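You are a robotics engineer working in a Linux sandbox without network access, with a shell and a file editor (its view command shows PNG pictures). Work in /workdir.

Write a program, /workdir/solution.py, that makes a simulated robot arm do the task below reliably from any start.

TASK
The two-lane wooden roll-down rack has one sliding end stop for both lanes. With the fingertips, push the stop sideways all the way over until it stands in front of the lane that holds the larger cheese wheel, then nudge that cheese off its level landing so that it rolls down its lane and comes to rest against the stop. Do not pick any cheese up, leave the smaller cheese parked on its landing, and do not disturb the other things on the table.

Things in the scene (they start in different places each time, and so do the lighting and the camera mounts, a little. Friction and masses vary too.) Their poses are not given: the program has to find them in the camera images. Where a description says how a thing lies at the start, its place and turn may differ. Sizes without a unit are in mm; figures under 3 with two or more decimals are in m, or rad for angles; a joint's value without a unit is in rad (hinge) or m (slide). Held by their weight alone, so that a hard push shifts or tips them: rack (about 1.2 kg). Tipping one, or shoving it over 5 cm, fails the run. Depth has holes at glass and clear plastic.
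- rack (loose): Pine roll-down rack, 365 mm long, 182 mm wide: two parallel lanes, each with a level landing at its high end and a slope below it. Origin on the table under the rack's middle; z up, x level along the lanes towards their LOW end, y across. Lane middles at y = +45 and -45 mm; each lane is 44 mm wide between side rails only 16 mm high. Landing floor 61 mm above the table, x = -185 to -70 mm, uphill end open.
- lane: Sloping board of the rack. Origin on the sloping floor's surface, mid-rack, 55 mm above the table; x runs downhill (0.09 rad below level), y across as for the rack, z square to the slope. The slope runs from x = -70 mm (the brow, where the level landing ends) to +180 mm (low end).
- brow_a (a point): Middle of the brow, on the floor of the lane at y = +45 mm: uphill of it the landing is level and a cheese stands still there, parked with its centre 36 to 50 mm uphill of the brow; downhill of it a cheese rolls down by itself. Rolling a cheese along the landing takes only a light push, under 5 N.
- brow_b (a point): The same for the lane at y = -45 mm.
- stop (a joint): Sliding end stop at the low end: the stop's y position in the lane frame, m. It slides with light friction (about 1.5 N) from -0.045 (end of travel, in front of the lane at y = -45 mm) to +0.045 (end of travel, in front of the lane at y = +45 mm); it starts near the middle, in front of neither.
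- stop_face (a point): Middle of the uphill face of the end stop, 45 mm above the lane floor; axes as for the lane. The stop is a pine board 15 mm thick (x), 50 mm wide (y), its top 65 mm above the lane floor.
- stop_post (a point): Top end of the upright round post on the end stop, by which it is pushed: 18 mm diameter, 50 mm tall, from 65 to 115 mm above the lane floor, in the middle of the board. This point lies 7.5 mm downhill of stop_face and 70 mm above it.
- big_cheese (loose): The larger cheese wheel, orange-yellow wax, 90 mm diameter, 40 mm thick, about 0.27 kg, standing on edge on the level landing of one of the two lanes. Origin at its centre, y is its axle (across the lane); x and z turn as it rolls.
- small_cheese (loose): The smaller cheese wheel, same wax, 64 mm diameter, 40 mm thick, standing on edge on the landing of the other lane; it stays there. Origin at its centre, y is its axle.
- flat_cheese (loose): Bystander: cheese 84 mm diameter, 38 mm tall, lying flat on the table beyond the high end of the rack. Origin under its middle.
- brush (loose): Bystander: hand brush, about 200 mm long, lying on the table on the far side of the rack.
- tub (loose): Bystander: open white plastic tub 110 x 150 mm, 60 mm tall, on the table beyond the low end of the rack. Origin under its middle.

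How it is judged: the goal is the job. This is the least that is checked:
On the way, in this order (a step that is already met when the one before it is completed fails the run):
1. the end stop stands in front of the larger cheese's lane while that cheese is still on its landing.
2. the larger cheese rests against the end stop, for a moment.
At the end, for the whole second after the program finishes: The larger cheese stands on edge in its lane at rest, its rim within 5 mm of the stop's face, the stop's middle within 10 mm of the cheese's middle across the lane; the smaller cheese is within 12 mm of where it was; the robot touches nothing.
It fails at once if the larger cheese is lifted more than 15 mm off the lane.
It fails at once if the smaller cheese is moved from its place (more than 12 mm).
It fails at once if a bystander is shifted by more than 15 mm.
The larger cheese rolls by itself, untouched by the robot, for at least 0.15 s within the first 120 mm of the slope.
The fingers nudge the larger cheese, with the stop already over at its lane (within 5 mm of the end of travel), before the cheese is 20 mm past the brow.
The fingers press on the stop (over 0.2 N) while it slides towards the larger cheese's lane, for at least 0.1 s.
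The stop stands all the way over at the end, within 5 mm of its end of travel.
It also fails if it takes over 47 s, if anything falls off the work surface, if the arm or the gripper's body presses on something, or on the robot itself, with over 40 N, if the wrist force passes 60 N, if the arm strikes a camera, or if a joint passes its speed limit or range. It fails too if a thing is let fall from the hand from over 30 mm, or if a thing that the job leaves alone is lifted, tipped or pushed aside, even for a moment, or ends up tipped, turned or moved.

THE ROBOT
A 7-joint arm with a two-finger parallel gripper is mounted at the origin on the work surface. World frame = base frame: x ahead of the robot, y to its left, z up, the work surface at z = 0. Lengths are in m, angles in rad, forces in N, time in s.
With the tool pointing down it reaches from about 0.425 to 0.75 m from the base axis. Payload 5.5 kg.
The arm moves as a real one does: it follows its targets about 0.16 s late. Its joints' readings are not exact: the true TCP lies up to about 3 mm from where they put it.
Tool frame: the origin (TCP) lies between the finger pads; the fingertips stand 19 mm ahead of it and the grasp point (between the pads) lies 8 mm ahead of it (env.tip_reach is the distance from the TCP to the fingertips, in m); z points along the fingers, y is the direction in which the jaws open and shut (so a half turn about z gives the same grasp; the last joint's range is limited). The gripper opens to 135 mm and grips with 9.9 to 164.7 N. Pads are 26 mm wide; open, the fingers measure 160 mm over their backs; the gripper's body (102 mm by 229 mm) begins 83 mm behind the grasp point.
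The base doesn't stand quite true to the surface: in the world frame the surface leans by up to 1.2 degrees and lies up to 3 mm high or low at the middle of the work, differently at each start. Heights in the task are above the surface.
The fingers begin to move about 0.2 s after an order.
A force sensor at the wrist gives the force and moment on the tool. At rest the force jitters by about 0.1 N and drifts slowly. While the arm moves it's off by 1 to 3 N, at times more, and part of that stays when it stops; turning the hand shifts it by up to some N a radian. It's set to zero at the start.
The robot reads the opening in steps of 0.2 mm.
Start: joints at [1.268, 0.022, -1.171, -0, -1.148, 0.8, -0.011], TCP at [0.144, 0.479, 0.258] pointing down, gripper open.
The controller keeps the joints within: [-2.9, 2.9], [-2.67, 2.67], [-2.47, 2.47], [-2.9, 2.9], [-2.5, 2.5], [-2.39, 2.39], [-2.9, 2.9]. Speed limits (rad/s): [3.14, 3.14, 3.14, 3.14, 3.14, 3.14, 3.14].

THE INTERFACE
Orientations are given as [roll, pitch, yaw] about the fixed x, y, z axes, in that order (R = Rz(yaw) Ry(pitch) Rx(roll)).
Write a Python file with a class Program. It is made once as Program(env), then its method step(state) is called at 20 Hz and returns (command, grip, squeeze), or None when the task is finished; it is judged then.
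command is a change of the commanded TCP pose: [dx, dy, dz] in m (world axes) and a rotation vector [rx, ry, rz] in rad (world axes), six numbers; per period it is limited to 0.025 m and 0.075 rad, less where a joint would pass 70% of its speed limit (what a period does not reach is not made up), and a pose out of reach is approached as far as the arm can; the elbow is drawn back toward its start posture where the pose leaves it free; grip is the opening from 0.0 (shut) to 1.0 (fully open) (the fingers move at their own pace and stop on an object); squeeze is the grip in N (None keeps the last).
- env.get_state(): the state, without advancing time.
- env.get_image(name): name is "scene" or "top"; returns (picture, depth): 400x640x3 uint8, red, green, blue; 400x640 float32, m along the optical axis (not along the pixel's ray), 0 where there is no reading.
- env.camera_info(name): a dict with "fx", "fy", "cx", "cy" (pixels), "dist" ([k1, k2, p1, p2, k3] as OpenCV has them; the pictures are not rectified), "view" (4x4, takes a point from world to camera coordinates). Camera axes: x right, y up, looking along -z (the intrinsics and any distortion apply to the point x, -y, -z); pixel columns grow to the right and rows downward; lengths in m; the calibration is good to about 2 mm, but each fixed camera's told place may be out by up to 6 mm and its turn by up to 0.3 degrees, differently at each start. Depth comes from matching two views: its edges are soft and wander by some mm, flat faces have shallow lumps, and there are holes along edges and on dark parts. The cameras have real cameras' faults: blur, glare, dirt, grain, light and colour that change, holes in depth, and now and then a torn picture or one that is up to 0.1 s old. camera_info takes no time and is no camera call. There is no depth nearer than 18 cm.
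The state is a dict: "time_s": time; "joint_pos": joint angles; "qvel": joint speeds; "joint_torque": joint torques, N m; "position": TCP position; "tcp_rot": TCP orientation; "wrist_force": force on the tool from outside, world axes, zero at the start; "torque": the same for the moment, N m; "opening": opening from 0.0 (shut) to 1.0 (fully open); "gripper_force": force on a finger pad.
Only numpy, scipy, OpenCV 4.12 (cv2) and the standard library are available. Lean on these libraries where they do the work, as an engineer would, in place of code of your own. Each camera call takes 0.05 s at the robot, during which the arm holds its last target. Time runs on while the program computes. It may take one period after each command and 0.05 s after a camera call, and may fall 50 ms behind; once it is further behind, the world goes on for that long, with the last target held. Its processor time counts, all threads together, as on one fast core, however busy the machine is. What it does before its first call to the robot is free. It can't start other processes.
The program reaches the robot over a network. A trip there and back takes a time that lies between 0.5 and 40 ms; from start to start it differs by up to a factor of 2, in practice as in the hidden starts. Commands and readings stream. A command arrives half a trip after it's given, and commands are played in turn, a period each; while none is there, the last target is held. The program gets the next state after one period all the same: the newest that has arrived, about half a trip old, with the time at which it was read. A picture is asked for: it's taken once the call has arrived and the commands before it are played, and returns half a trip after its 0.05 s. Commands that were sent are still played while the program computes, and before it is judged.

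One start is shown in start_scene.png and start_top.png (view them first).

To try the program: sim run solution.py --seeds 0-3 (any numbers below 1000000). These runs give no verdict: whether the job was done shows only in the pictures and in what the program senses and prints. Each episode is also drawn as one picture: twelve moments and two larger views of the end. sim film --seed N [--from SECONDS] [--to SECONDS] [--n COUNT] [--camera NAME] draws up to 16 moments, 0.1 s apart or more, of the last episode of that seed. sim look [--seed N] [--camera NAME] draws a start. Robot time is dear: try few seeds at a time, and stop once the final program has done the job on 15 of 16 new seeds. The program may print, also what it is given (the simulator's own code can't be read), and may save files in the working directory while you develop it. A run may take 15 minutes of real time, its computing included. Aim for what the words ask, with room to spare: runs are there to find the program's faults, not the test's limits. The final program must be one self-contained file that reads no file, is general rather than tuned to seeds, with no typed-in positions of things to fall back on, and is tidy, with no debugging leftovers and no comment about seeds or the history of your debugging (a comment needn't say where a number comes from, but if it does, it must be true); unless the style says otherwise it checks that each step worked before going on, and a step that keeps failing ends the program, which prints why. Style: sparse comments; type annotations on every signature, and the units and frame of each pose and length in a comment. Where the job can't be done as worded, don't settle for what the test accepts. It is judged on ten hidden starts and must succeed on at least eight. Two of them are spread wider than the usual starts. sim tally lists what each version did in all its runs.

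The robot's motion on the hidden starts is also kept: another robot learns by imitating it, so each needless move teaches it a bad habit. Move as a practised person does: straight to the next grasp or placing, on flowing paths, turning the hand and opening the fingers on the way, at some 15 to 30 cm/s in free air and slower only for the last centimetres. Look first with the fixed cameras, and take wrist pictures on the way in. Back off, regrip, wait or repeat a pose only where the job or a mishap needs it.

View /workdir/start_scene.png

View /workdir/start_top.png

```bash
cd /workdir; ls -la; sim --help; sim run --help; sim look --help; sim film --help; nproc; python3 -c "import cv2,scipy,numpy;print(cv2.__version__,scipy.__version__,numpy.__version__)"; python3 -c "import matplotlib"
```

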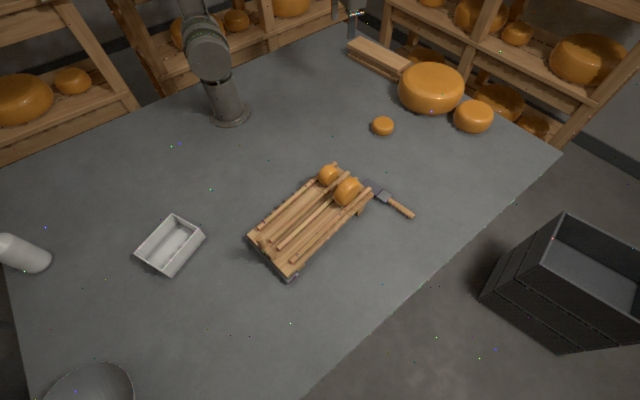

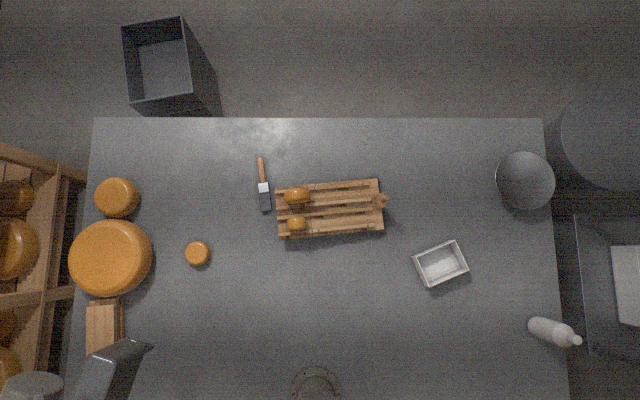

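```text
total 800
drwxr-xr-x  3 agent agent   4096 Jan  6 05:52 .
drwxr-xr-x 23 root  root    4096 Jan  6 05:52 ..
drwxr-xr-x  2 agent agent   4096 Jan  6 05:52 pics
-rw-r--r--  1 agent agent 300129 Jan  1  1970 start_scene.png
-rw-r--r--  1 agent agent 502625 Jan  1  1970 start_top.png
usage: sim [-h] {run,look,film,tally} ...

positional arguments:
  {run,look,film,tally}

options:
  -h, --help            show this help message and exit
usage: sim run [-h] [--seeds SEEDS] [--film] program

positional arguments:
  program

options:
  -h, --help     show this help message and exit
  --seeds SEEDS
  --film
usage: sim look [-h] [--seed SEED] [--camera CAMERA]

options:
  -h, --help       show this help message and exit
  --seed SEED
  --camera CAMERA
usage: sim film [-h] [--seed SEED] [--from START] [--to STOP] [--n N]
                [--camera CAMERA]

options:
  -h, --help       show this help message and exit
  --seed SEED
  --from START
  --to STOP
  --n N
  --camera CAMERA
4
4.12.0 1.16.1 2.3.5
Traceback (most recent call last):
  File "<string>", line 1, in <module>
    import matplotlib
ModuleNotFoundError: No module named 'matplotlib'
```

```bash
cd /workdir; mkdir -p data; cat > capture.py <<'E'
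import numpy as np, pickle, time, os
class Program:
    def __init__(self, env):
        self.env=env
    def step(self, state):
        env=self.env
        d={'state':state,'tip':env.tip_reach}
        for n in ('top','scene'):
            d[n+'_info']=env.camera_info(n); d[n]=[]
        for i in range(6):
            for n in ('top','scene'):
                d[n].append(env.get_image(n))
        k=len(os.listdir('data'))
        pickle.dump(d,open(f'data/cap_{k}_{time.time():.0f}.pkl','wb'))
        print(state, env.get_state()['time_s'], [a for a in dir(env) if a[0]!='_'])
        print(d['top_info'],d['scene_info'])
        return None
E
time sim run capture.py --seeds 0-3; ls data pics
```

```text
seed 0: ran (2.14 s)
  peaks (forces smoothed over 0.04 s; joint_speed as a share of its limit): {'wrist_N': 0.03, 'joint_speed': 0.0}
  printed:
    {'time_s': 0.0, 'joint_pos': array([ 1.26759997e+00,  2.29794502e-02, -1.17157227e+00,  7.70348537e-05,
           -1.14814439e+00,  8.00194360e-01, -1.13975015e-02]), 'qvel': array([-2.20199339e-03, -9.10524334e-04, -1.71657910e-03, -3.64823568e-05,
            8.10698623e-04,  3.22208613e-03,  3.74419778e-04]), 'joint_torque': array([-1.12167897e-01, -4.09050724e+01,  3.97298675e+01, -2.27162286e+00,
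            5.63460541e+00,  2.74522128e-02,  8.63869616e-03]), 'position': array([0.14371083, 0.4785565 , 0.25696176]), 'tcp_rot': array([ 3.14150622e+00, -1.29691232e-03, -1.86256677e+00]), 'wrist_force': array([0., 0., 0.]), 'torque': array([-0.00300625, -0.00194455, -0.00452188]), 'gripper_force': 0.0, 'opening': 0.9997558449245338} 0.8333 ['IKError', 'camera_info', 'get_image', 'get_state', 'tip_reach']
    {'fx': 343.76666666666665, 'fy': 343.76666666666665, 'cx': 319.5, 'cy': 199.5, 'dist': array([-0.,  0.,  0.,  0.,  0.]), 'view': array([[-0.00731915, -0.99993052, -0.00924013, -0.00946044],
           [ 0.98832299, -0.00863997,  0.15212832, -0.6422819 ],
           [-0.15219758, -0.00801878,  0.98831756, -1.15958212],
           [ 0.        ,  0.        ,  0.        ,  1.        ]])} {'fx': 291.1222222222222, 'fy': 291.1222222222222, 'cx': 322.73333333333335, 'cy': 202.82222222222222, 'dist': array([0., 0., 0., 0., 0.]), 'view': array([[ 0.61731094,  0.78665036,  0.01041179, -0.3826388 ],
           [-0.65295819,  0.5049263 ,  0.56453082,  0.34278353],
           [ 0.43883118, -0.35528951,  0.82534632, -1.24164928],
           [ 0.        ,  0.        ,  0.        ,  1.        ]])}
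seed 1: ran (2.18 s)
  peaks (forces smoothed over 0.04 s; joint_speed as a share of its limit): {'wrist_N': 0.03, 'joint_speed': 0.0}
  printed:
    {'time_s': 0.0, 'joint_pos': array([ 1.26760928e+00,  2.29779539e-02, -1.17157426e+00,  7.96473353e-05,
           -1.14815321e+00,  8.00205147e-01, -1.14009485e-02]), 'qvel': array([-1.81268798e-03, -8.65309481e-05,  2.70121160e-03,  2.25812146e-03,
            1.03671489e-03,  1.81168252e-03,  1.33514234e-03]), 'joint_torque': array([-6.95711782e-01, -5.22515173e+01,  3.96520052e+01, -2.40071191e+00,
            5.85664330e+00, -5.58774752e-02,  8.80718144e-03]), 'position': array([0.14370239, 0.47854942, 0.25696064]), 'tcp_rot': array([ 3.14150356e+00, -1.31698819e-03, -1.86255305e+00]), 'wrist_force': array([0., 0., 0.]), 'torque': array([ 0.00446224, -0.01020939,  0.00302055]), 'gripper_force': 0.0, 'opening': 0.9997558449245338} 0.8667 ['IKError', 'camera_info', 'get_image', 'get_state', 'tip_reach']
    {'fx': 343.76666666666665, 'fy': 343.76666666666665, 'cx': 319.5, 'cy': 199.5, 'dist': array([-0.,  0.,  0.,  0.,  0.]), 'view': array([[-1.99877788e-02, -9.99797055e-01, -2.51730513e-03,
             1.38980675e-02],
           [ 9.89254155e-01, -2.01416170e-02,  1.44812055e-01,
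            -6.39410904e-01],
           [-1.44833369e-01,  4.04216766e-04,  9.89455978e-01,
            -1.18475799e+00],
           [ 0.00000000e+00,  0.00000000e+00,  0.00000000e+00,
             1.00000000e+00]])} {'fx': 291.1222222222222, 'fy': 291.1222222222222, 'cx': 322.73333333333335, 'cy': 202.82222222222222, 'dist': array([0., 0., 0., 0., 0.]), 'view': array([[ 0.64779523,  0.76179763, -0.00507037, -0.40993115],
           [-0.60586746,  0.51921186,  0.60277995,  0.30966571],
           [ 0.46182893, -0.387406  ,  0.79789136, -1.22856092],
           [ 0.        ,  0.        ,  0.        ,  1.        ]])}
seed 2: ran (2.11 s)
  peaks (forces smoothed over 0.04 s; joint_speed as a share of its limit): {'wrist_N': 0.03, 'joint_speed': 0.0}
  printed:
    {'time_s': 0.0, 'joint_pos': array([ 1.26760199e+00,  2.29817449e-02, -1.17156828e+00,  7.52682327e-05,
           -1.14814392e+00,  8.00198998e-01, -1.13994382e-02]), 'qvel': array([ 0.00136176,  0.00074356,  0.00119422, -0.00175328,  0.00133325,
            0.00088307,  0.00041184]), 'joint_torque': array([ 2.85544375e-02, -4.10984286e+01,  4.72452423e+01, -2.23734401e+00,
            3.96405658e+00,  4.79414916e-02, -1.52636865e-03]), 'position': array([0.14371059, 0.47855622, 0.25696265]), 'tcp_rot': array([ 3.14150783e+00, -1.29940472e-03, -1.86256347e+00]), 'wrist_force': array([0., 0., 0.]), 'torque': array([ 0.0011238 ,  0.00586293, -0.00319317]), 'gripper_force': 0.0, 'opening': 0.9997558449245338} 0.8 ['IKError', 'camera_info', 'get_image', 'get_state', 'tip_reach']
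    {'fx': 343.76666666666665, 'fy': 343.76666666666665, 'cx': 319.5, 'cy': 199.5, 'dist': array([-0.,  0.,  0.,  0.,  0.]), 'view': array([[ 0.01438537, -0.9998064 ,  0.01342504, -0.02394994],
           [ 0.98698589,  0.01634897,  0.15997364, -0.64402396],
           [-0.16016216,  0.01094904,  0.98702999, -1.17832972],
           [ 0.        ,  0.        ,  0.        ,  1.        ]])} {'fx': 291.1222222222222, 'fy': 291.1222222222222, 'cx': 322.73333333333335, 'cy': 202.82222222222222, 'dist': array([0., 0., 0., 0., 0.]), 'view': array([[ 6.03795839e-01,  7.97138203e-01,  1.12684413e-03,
            -3.70993931e-01],
           [-6.59618692e-01,  4.98836352e-01,  5.62197008e-01,
             3.67524855e-01],
           [ 4.47586602e-01, -3.40195502e-01,  8.27002572e-01,
            -1.23907667e+00],
           [ 0.00000000e+00,  0.00000000e+00,  0.00000000e+00,
             1.00000000e+00]])}
seed 3: ran (2.23 s)
  peaks (forces smoothed over 0.04 s; joint_speed as a share of its limit): {'wrist_N': 0.03, 'joint_speed': 0.0}
  printed:
    {'time_s': 0.0, 'joint_pos': array([ 1.26759088e+00,  2.29807318e-02, -1.17157521e+00,  6.71499274e-05,
           -1.14814140e+00,  8.00197536e-01, -1.13989315e-02]), 'qvel': array([ 2.70106290e-04,  1.15793466e-03, -2.08092001e-04, -1.42652129e-03,
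           -1.34759975e-05, -1.22304230e-03, -6.52642922e-05]), 'joint_torque': array([ 7.61025633e-01, -4.09372313e+01,  3.97236067e+01, -2.00872877e+00,
            3.99038260e+00,  3.79817353e-02,  9.99535777e-03]), 'position': array([0.14371957, 0.47855292, 0.25696011]), 'tcp_rot': array([ 3.14151536e+00, -1.30142332e-03, -1.86257808e+00]), 'wrist_force': array([0., 0., 0.]), 'torque': array([-0.00296981, -0.00412857, -0.00631331]), 'gripper_force': 0.0, 'opening': 0.9997558449245338} 0.925 ['IKError', 'camera_info', 'get_image', 'get_state', 'tip_reach']
    {'fx': 343.76666666666665, 'fy': 343.76666666666665, 'cx': 319.5, 'cy': 199.5, 'dist': array([-0.,  0.,  0.,  0.,  0.]), 'view': array([[ 0.02344008, -0.99964727, -0.01248592, -0.00155666],
           [ 0.98896979,  0.02135901,  0.14656925, -0.61968657],
           [-0.14625086, -0.0157838 ,  0.98912161, -1.18466244],
           [ 0.        ,  0.        ,  0.        ,  1.        ]])} {'fx': 291.1222222222222, 'fy': 291.1222222222222, 'cx': 322.73333333333335, 'cy': 202.82222222222222, 'dist': array([0., 0., 0., 0., 0.]), 'view': array([[ 0.61387606,  0.78930028,  0.01269862, -0.37758123],
           [-0.66175993,  0.50577841,  0.55340942,  0.36950317],
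           [ 0.43038352, -0.34812824,  0.83281256, -1.23252015],
           [ 0.        ,  0.        ,  0.        ,  1.        ]])}
4 run
data:
cap_0_1799214763.pkl
cap_1_1799214764.pkl
cap_2_1799214764.pkl
cap_3_1799214766.pkl

pics:

real	0m16.191s
user	0m0.046s
sys	0m0.009s
```

```bash
cd /workdir; cat > viz.py <<'E'
import numpy as np, pickle, glob, cv2, sys
def cloud(depth,info):
    v,u=np.mgrid[:400,:640]
    x=(u-info['cx'])/info['fx']*depth; y=(v-info['cy'])/info['fy']*depth
    P=np.stack([x,-y,-depth,np.ones_like(x)],-1)
    return (P@np.linalg.inv(info['view']).T)[...,:3]
def proj(p,info):
    c=info['view']@np.r_[p,1]
    return info['cx']+info['fx']*c[0]/-c[2], info['cy']-info['fy']*c[1]/-c[2]
if __name__=='__main__':
  for cam in ('top','scene'):
    rows=[]
    for f in sorted(glob.glob('data/cap*'))[:4]:
        d=pickle.load(open(f,'rb')); info=d[cam+'_info']
        im=np.median([a for a,b in d[cam]],0).astype(np.uint8)
        D=np.array([b for a,b in d[cam]]); D[D==0]=np.nan
        Z=cloud(np.nanmedian(D,0),info)[...,2]; Z1=cloud(D[0],info)[...,2]
        u,v=map(int,proj([.58,0,.05],info))
        c=lambda a:cv2.resize(a[v-60:v+60,u-90:u+90],None,fx=3.4,fy=3.4,interpolation=cv2.INTER_CUBIC if a.ndim==3 else 0)
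        col=lambda Z:cv2.applyColorMap(c(np.nan_to_num(np.clip((Z+.02)/.2,0,1)*255).astype(np.uint8)),cv2.COLORMAP_TURBO)
        rows.append(np.hstack([c(im[...,::-1]),col(Z),col(Z1)]))
    cv2.imwrite(f'pics/v_{cam}.png',np.vstack(rows))
E
python3 viz.py 2>/dev/null; ls pics /workdir
```

View /workdir/pics/v_top.png

View /workdir/pics/v_scene.png

```text
/workdir:
capture.py
data
pics
start_scene.png
start_top.png
viz.py

pics:
v_scene.png
v_top.png
```

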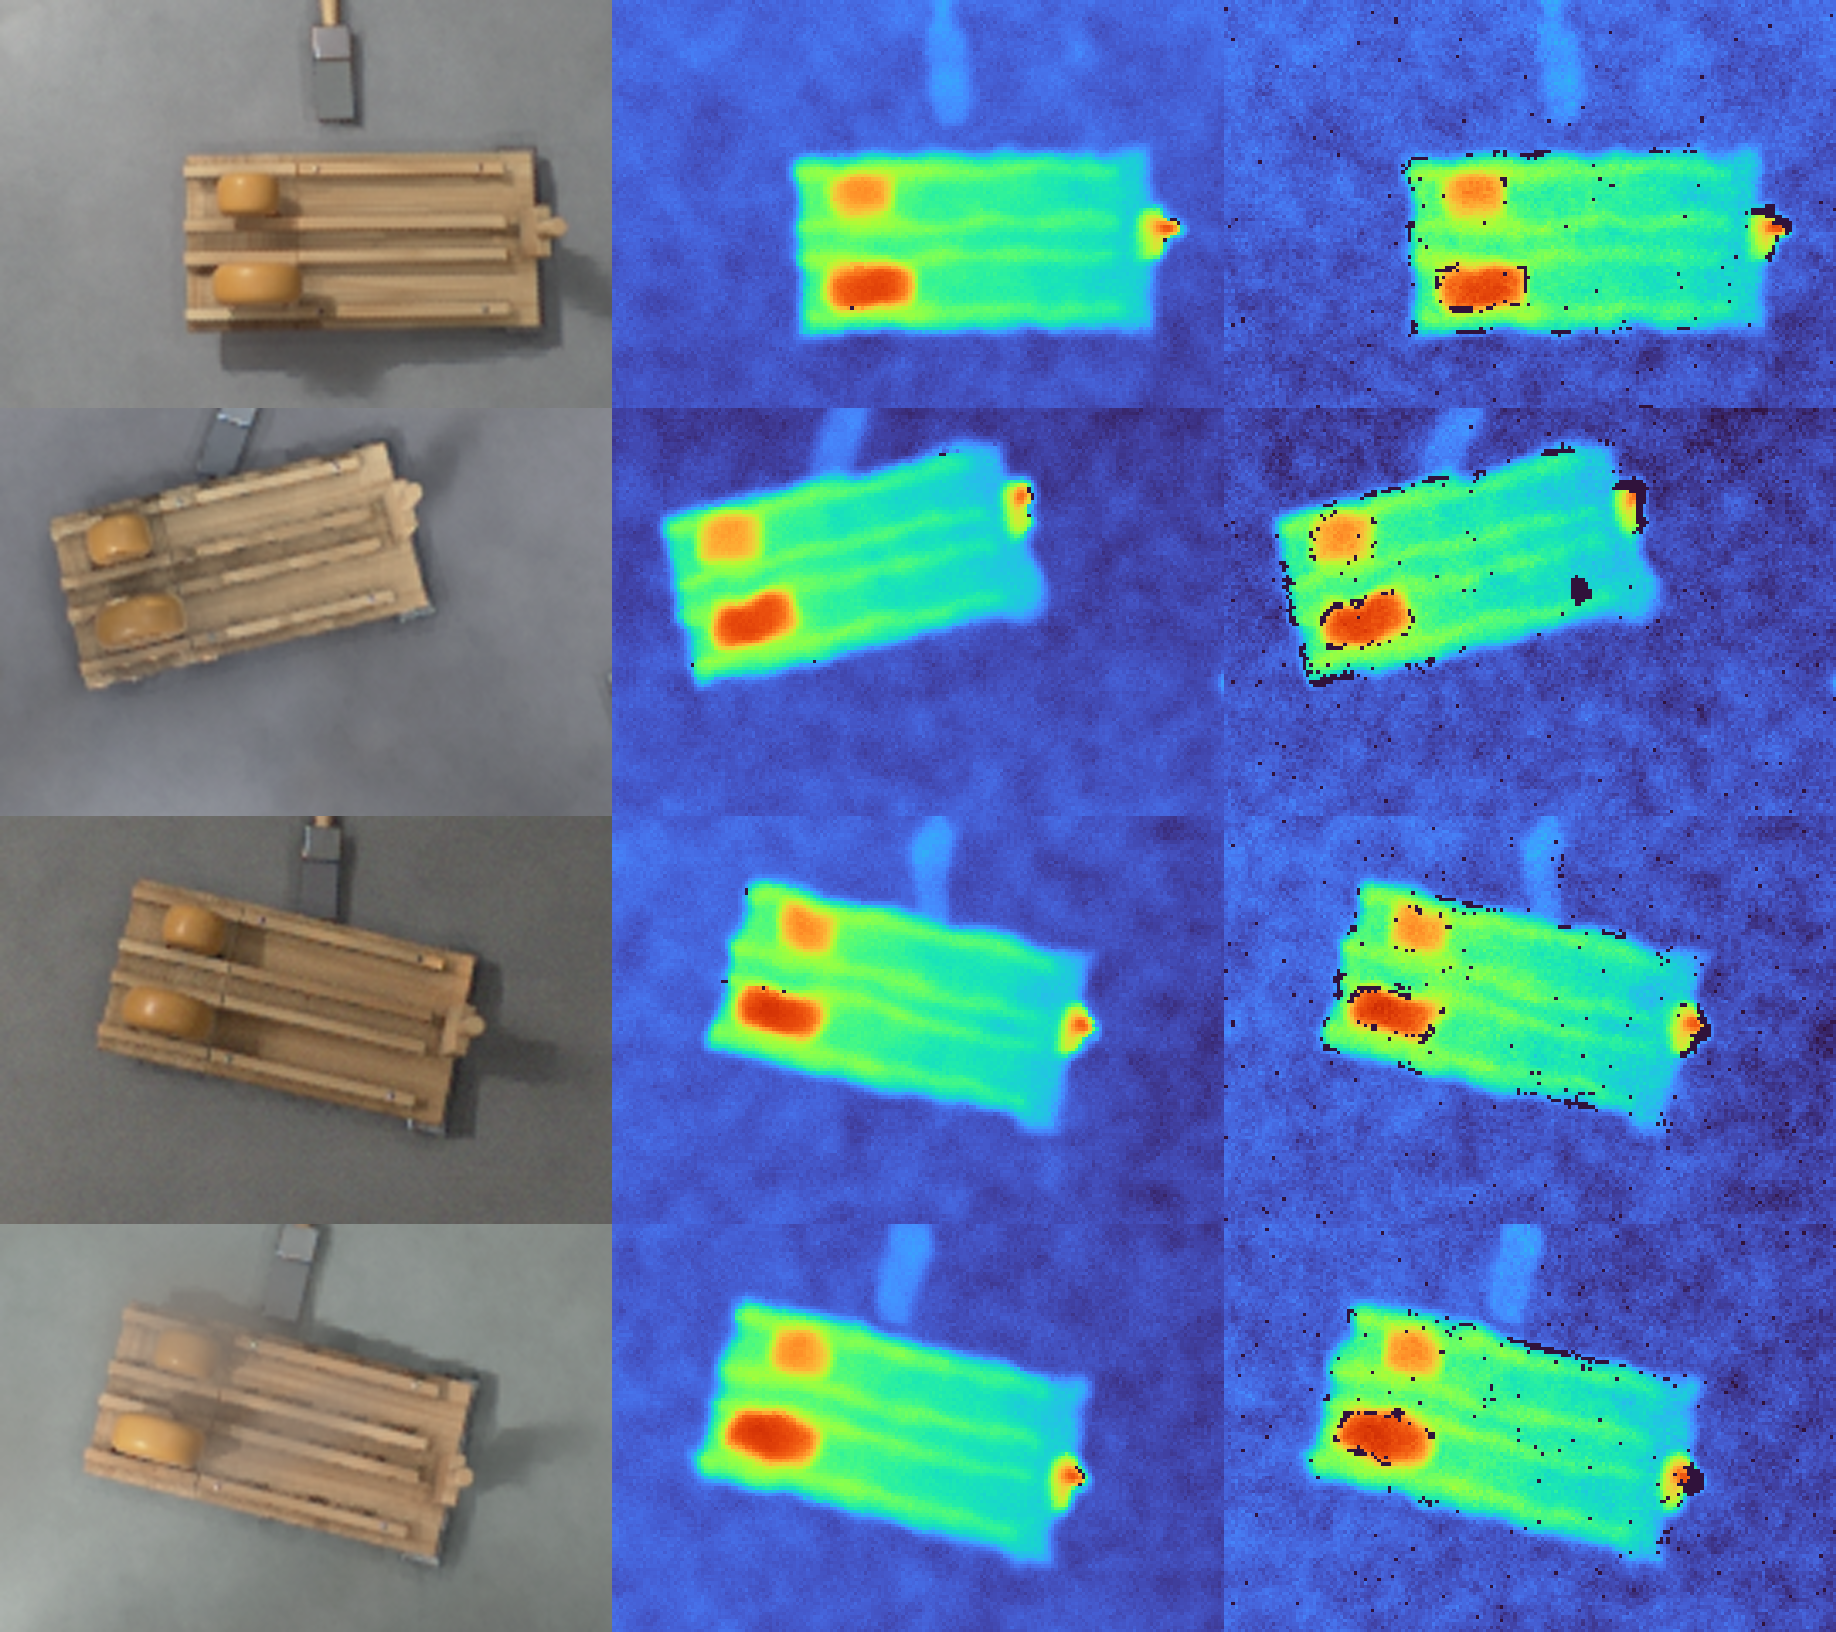

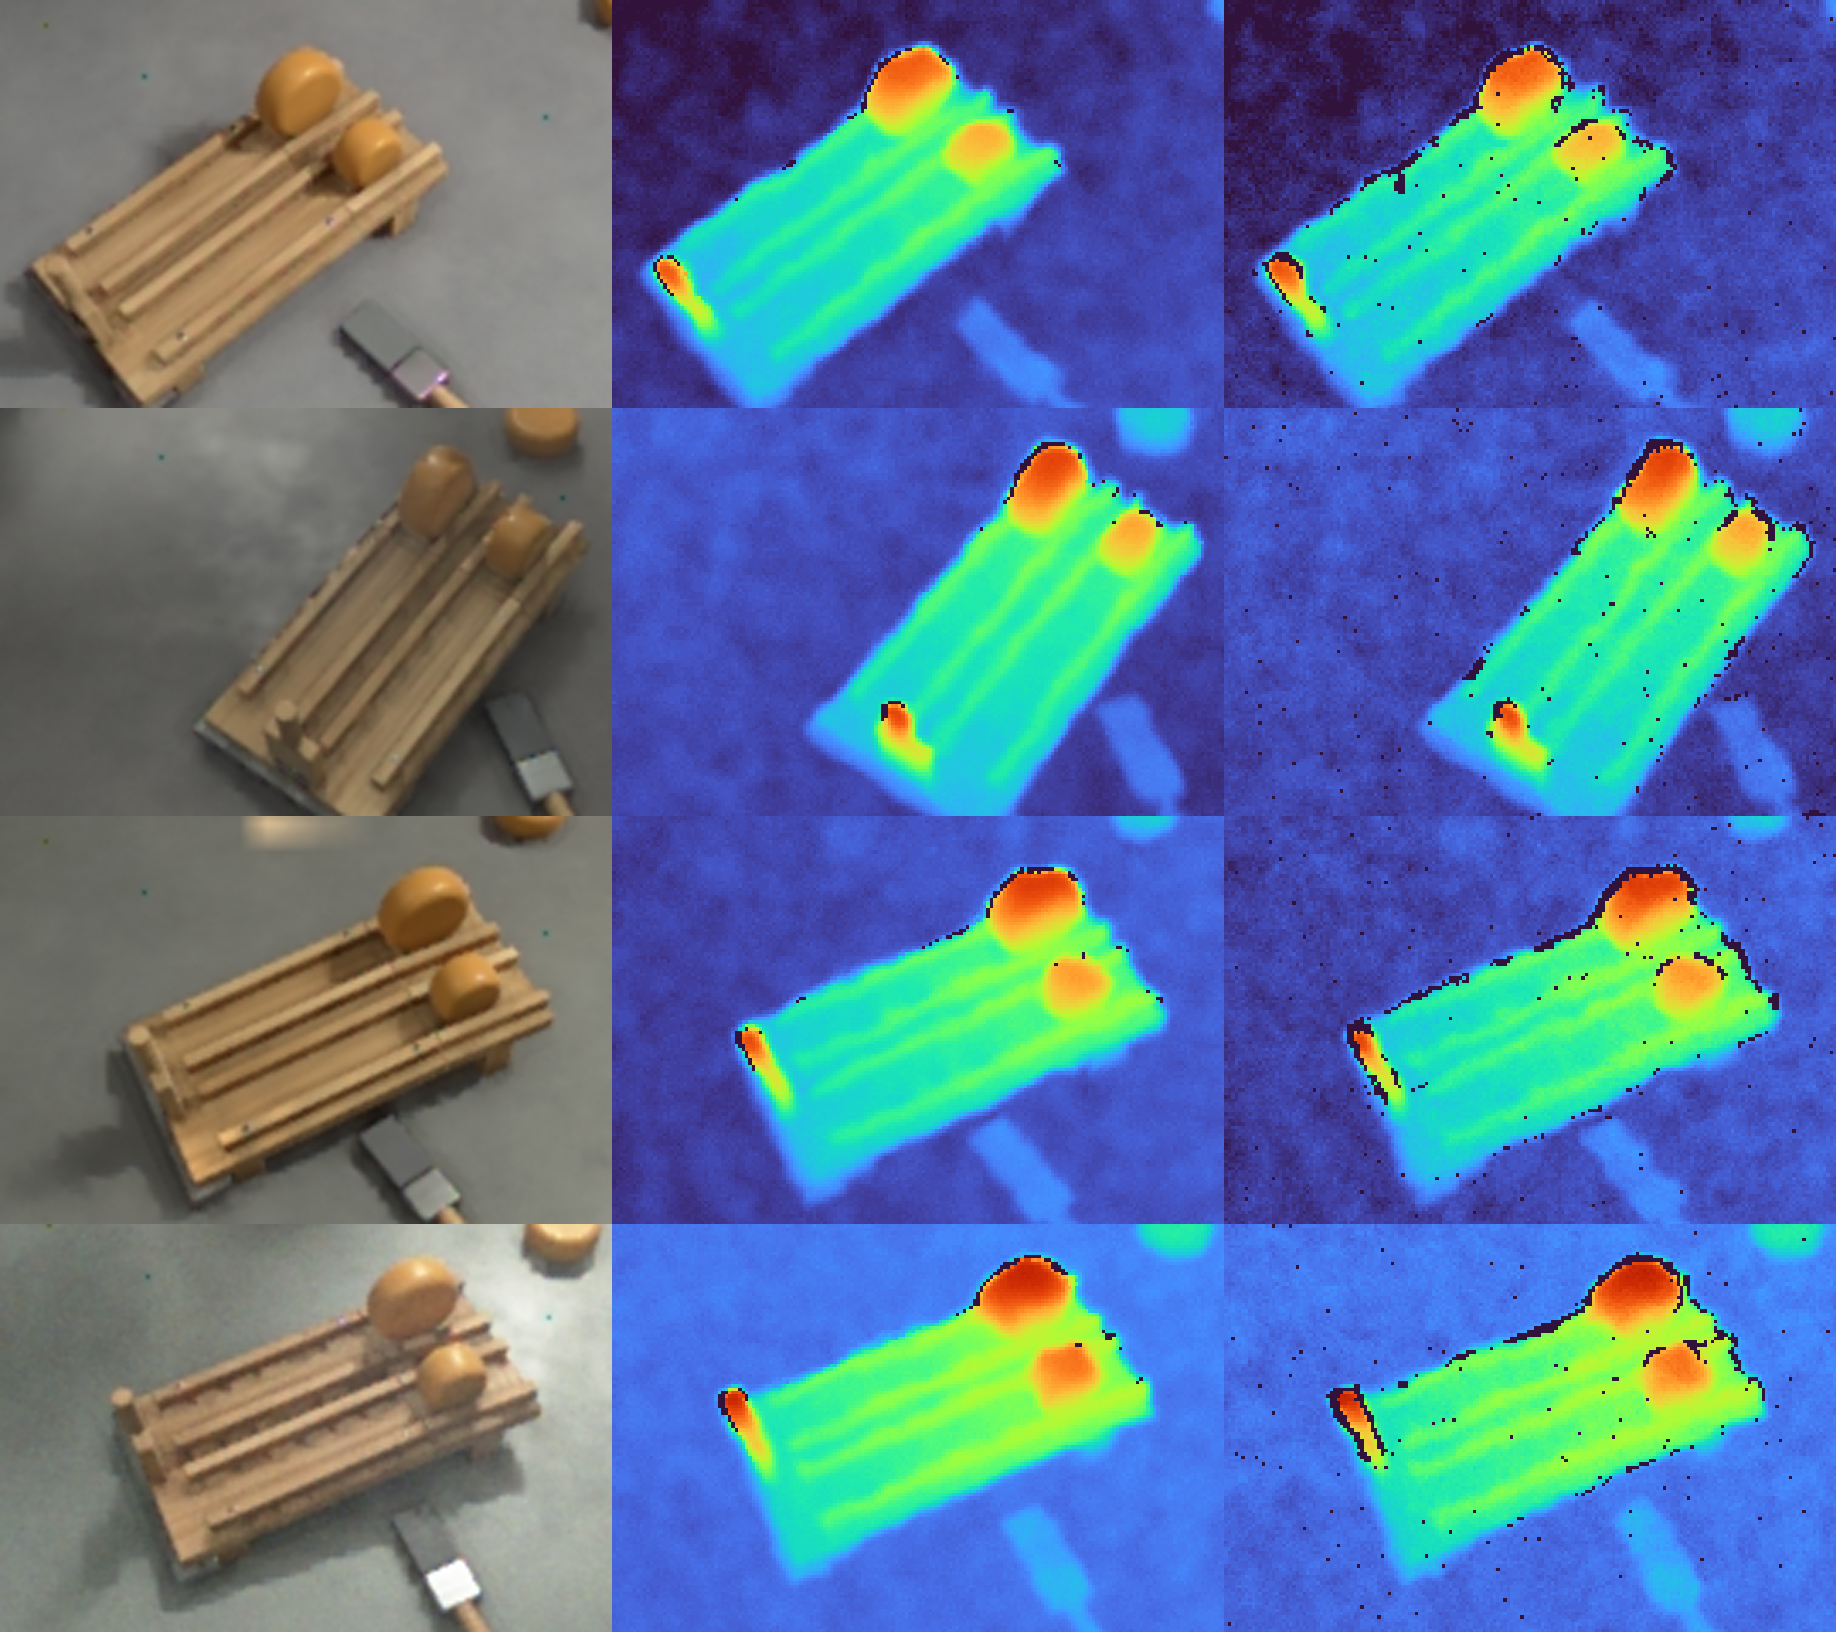

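```bash
cd /workdir; cat > p1.py <<'E'
import numpy as np, pickle, glob, cv2, warnings
from scipy.optimize import least_squares
from scipy.special import ndtr
from viz import *
warnings.simplefilter('ignore')
def table(P):
    m=(P[:,0]>.3)&(P[:,0]<.8)&(abs(P[:,1])<.45)&(abs(P[:,2])<.05)
    Q=P[m][::5]; A=np.c_[Q[:,0]-.58,Q[:,1],np.ones(len(Q))]; k=np.ones(len(Q),bool)
    for t in (.02,.01,.007,.006):
        c=np.linalg.lstsq(A[k],Q[k,2],rcond=None)[0]; k=abs(A@c-Q[:,2])<t
    return c
def model(x,y,s=.004):
    fl=.061-.09*np.clip(x+.07,0,None)
    rails=sum(ndtr((.006-abs(abs(y)-c))/s) for c in (.017,.073))
    return (fl+.016*rails*ndtr((.15-x)/s))*ndtr((.091-abs(y))/s)*ndtr((x+.185)/s)*ndtr((.18-x)/s)
def loc(P,p):
    c,s=np.cos(p[2]),np.sin(p[2]); d=P[:,:2]-p[:2]
    return d[:,0]*c+d[:,1]*s,-d[:,0]*s+d[:,1]*c
rows=[]
for f in sorted(glob.glob('data/cap*')):
    d=pickle.load(open(f,'rb')); row=[]
    for cam in('top','scene'):
        info=d[cam+'_info']; D=np.array([b for a,b in d[cam]]); D[D==0]=np.nan; D=np.nanmedian(D,0)
        im=np.median([a for a,b in d[cam]],0).astype(np.uint8)[...,::-1]
        eye=np.linalg.inv(info['view'])[:3,3]
        P=cloud(D,info)[np.isfinite(D)]; c0=table(P)
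        P=eye+(P-eye)*eye[2]/(eye[2]-c0[2]); c=table(P)
        n=np.r_[-c[:2],1];n/=np.linalg.norm(n); ex=np.cross([0,1,0],n);ex/=np.linalg.norm(ex);R=np.c_[ex,np.cross(n,ex),n]; o=np.array([.58,0,c[2]])
        P=(P-o)@R
        m=(abs(P[:,0])<.25)&(abs(P[:,1])<.3)&(P[:,2]>.045)&(P[:,2]<.09)
        ctr=np.median(P[m,:2],0); m&=np.linalg.norm(P[:,:2]-ctr,axis=1)<.22
        (a,b),(w,h),ang=cv2.minAreaRect(P[m,:2].astype(np.float32)); ang=np.radians(ang+(90 if w<h else 0))
        if np.sin(ang)>0: ang-=np.pi
        p=np.array([a,b,ang])
        for s in(.012,.004):
            x,y=loc(P,p); Q=P[(abs(x)<.22)&(abs(y)<.125)&(P[:,2]<.09)]
            p=least_squares(lambda p:model(*loc(Q,p),s)-Q[:,2],p,loss='soft_l1',f_scale=.004).x
        x,y=loc(P,p); m=(x>.13)&(x<.24)&(abs(y)<.07)&(P[:,2]>.13)
        print(f[5:10],cam,'eye',eye.round(2),'plane',(c0*1e3).round(1),'rack',(p[:2]*1e3).round(1),np.degrees(p[2]).round(2),'post',m.sum(),(np.array([x[m].mean(),y[m].mean(),P[m,2].max()])*1e3).round(1))
        cs,sn=np.cos(p[2]),np.sin(p[2])
        W=lambda x,y,z:o+R@[p[0]+cs*x-sn*y,p[1]+sn*x+cs*y,z]
        u0,v0=map(int,proj(W(0,0,.06),info)); u0-=75;v0-=55;K=6
        crop=cv2.resize(im[v0:v0+110,u0:u0+150],None,fx=K,fy=K,interpolation=cv2.INTER_CUBIC)
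        def line(pts,col):
            q=(np.array([proj(W(*a),info) for a in pts])-[u0,v0]+.5)*K
            cv2.polylines(crop,[q.astype(np.int32)],False,col,1,cv2.LINE_AA)
        line([(-.185,-.091,.061),(-.07,-.091,.061),(.18,-.091,.0385),(.18,.091,.0385),(-.07,.091,.061),(-.185,.091,.061),(-.185,-.091,.061)],(0,255,0))
        for yy in(-.073,-.017,.017,.073): line([(-.185,yy,.077),(-.07,yy,.077),(.15,yy,.057)],(255,0,0))
        line([(x[m].mean()+.009*np.cos(t),y[m].mean()+.009*np.sin(t),.154) for t in np.linspace(0,6.3,20)],(0,0,255))
        row.append(crop)
    rows.append(np.hstack(row))
cv2.imwrite('pics/fit.png',np.vstack(rows[:3]))
E
python3 p1.py; sim look --seed 0 --camera foo
```

View /workdir/pics/fit.png

```text
cap_0 top eye [ 0.44 -0.01  1.26] plane [19.   2.5  0.6] rack [-32.7 -57.5] -87.67 post 8 [178.4   3.  143.3]
cap_0 scene eye [ 1.01 -0.32  0.83] plane [21.3  3.8 -9.3] rack [-32.7 -58.7] -86.84 post 43 [176.7   3.9 150.4]
cap_1 top eye [0.46 0.   1.26] plane [-17.7   3.1  -3.4] rack [61.1 69.4] -77.5 post 7 [176.9   7.7 140.5]
cap_1 scene eye [ 1.02 -0.32  0.79] plane [-16.5   1.9  -5.6] rack [64.4 55.1] -76.22 post 40 [177.8   8.5 153.6]
cap_2 top eye [ 0.45 -0.    1.27] plane [ 6.3 14.  -0.9] rack [23.5 19.6] -101.71 post 11 [176.4   4.  142.4]
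cap_2 scene eye [ 1.02 -0.31  0.82] plane [ 3.3 18.9 -3.8] rack [11.5 17. ] -101.05 post 36 [175.2   4.9 152.2]
cap_3 top eye [ 0.46 -0.02  1.24] plane [-2.9 12.  -1.5] rack [ 2.9 27.8] -104.39 post 14 [178.1 -12.2 145.2]
cap_3 scene eye [ 1.   -0.31  0.84] plane [-5.5 15.   7.8] rack [-13.3  24. ] -103.43 post 42 [176.5 -15.6 155.1]
refused: cameras: scene, top
```

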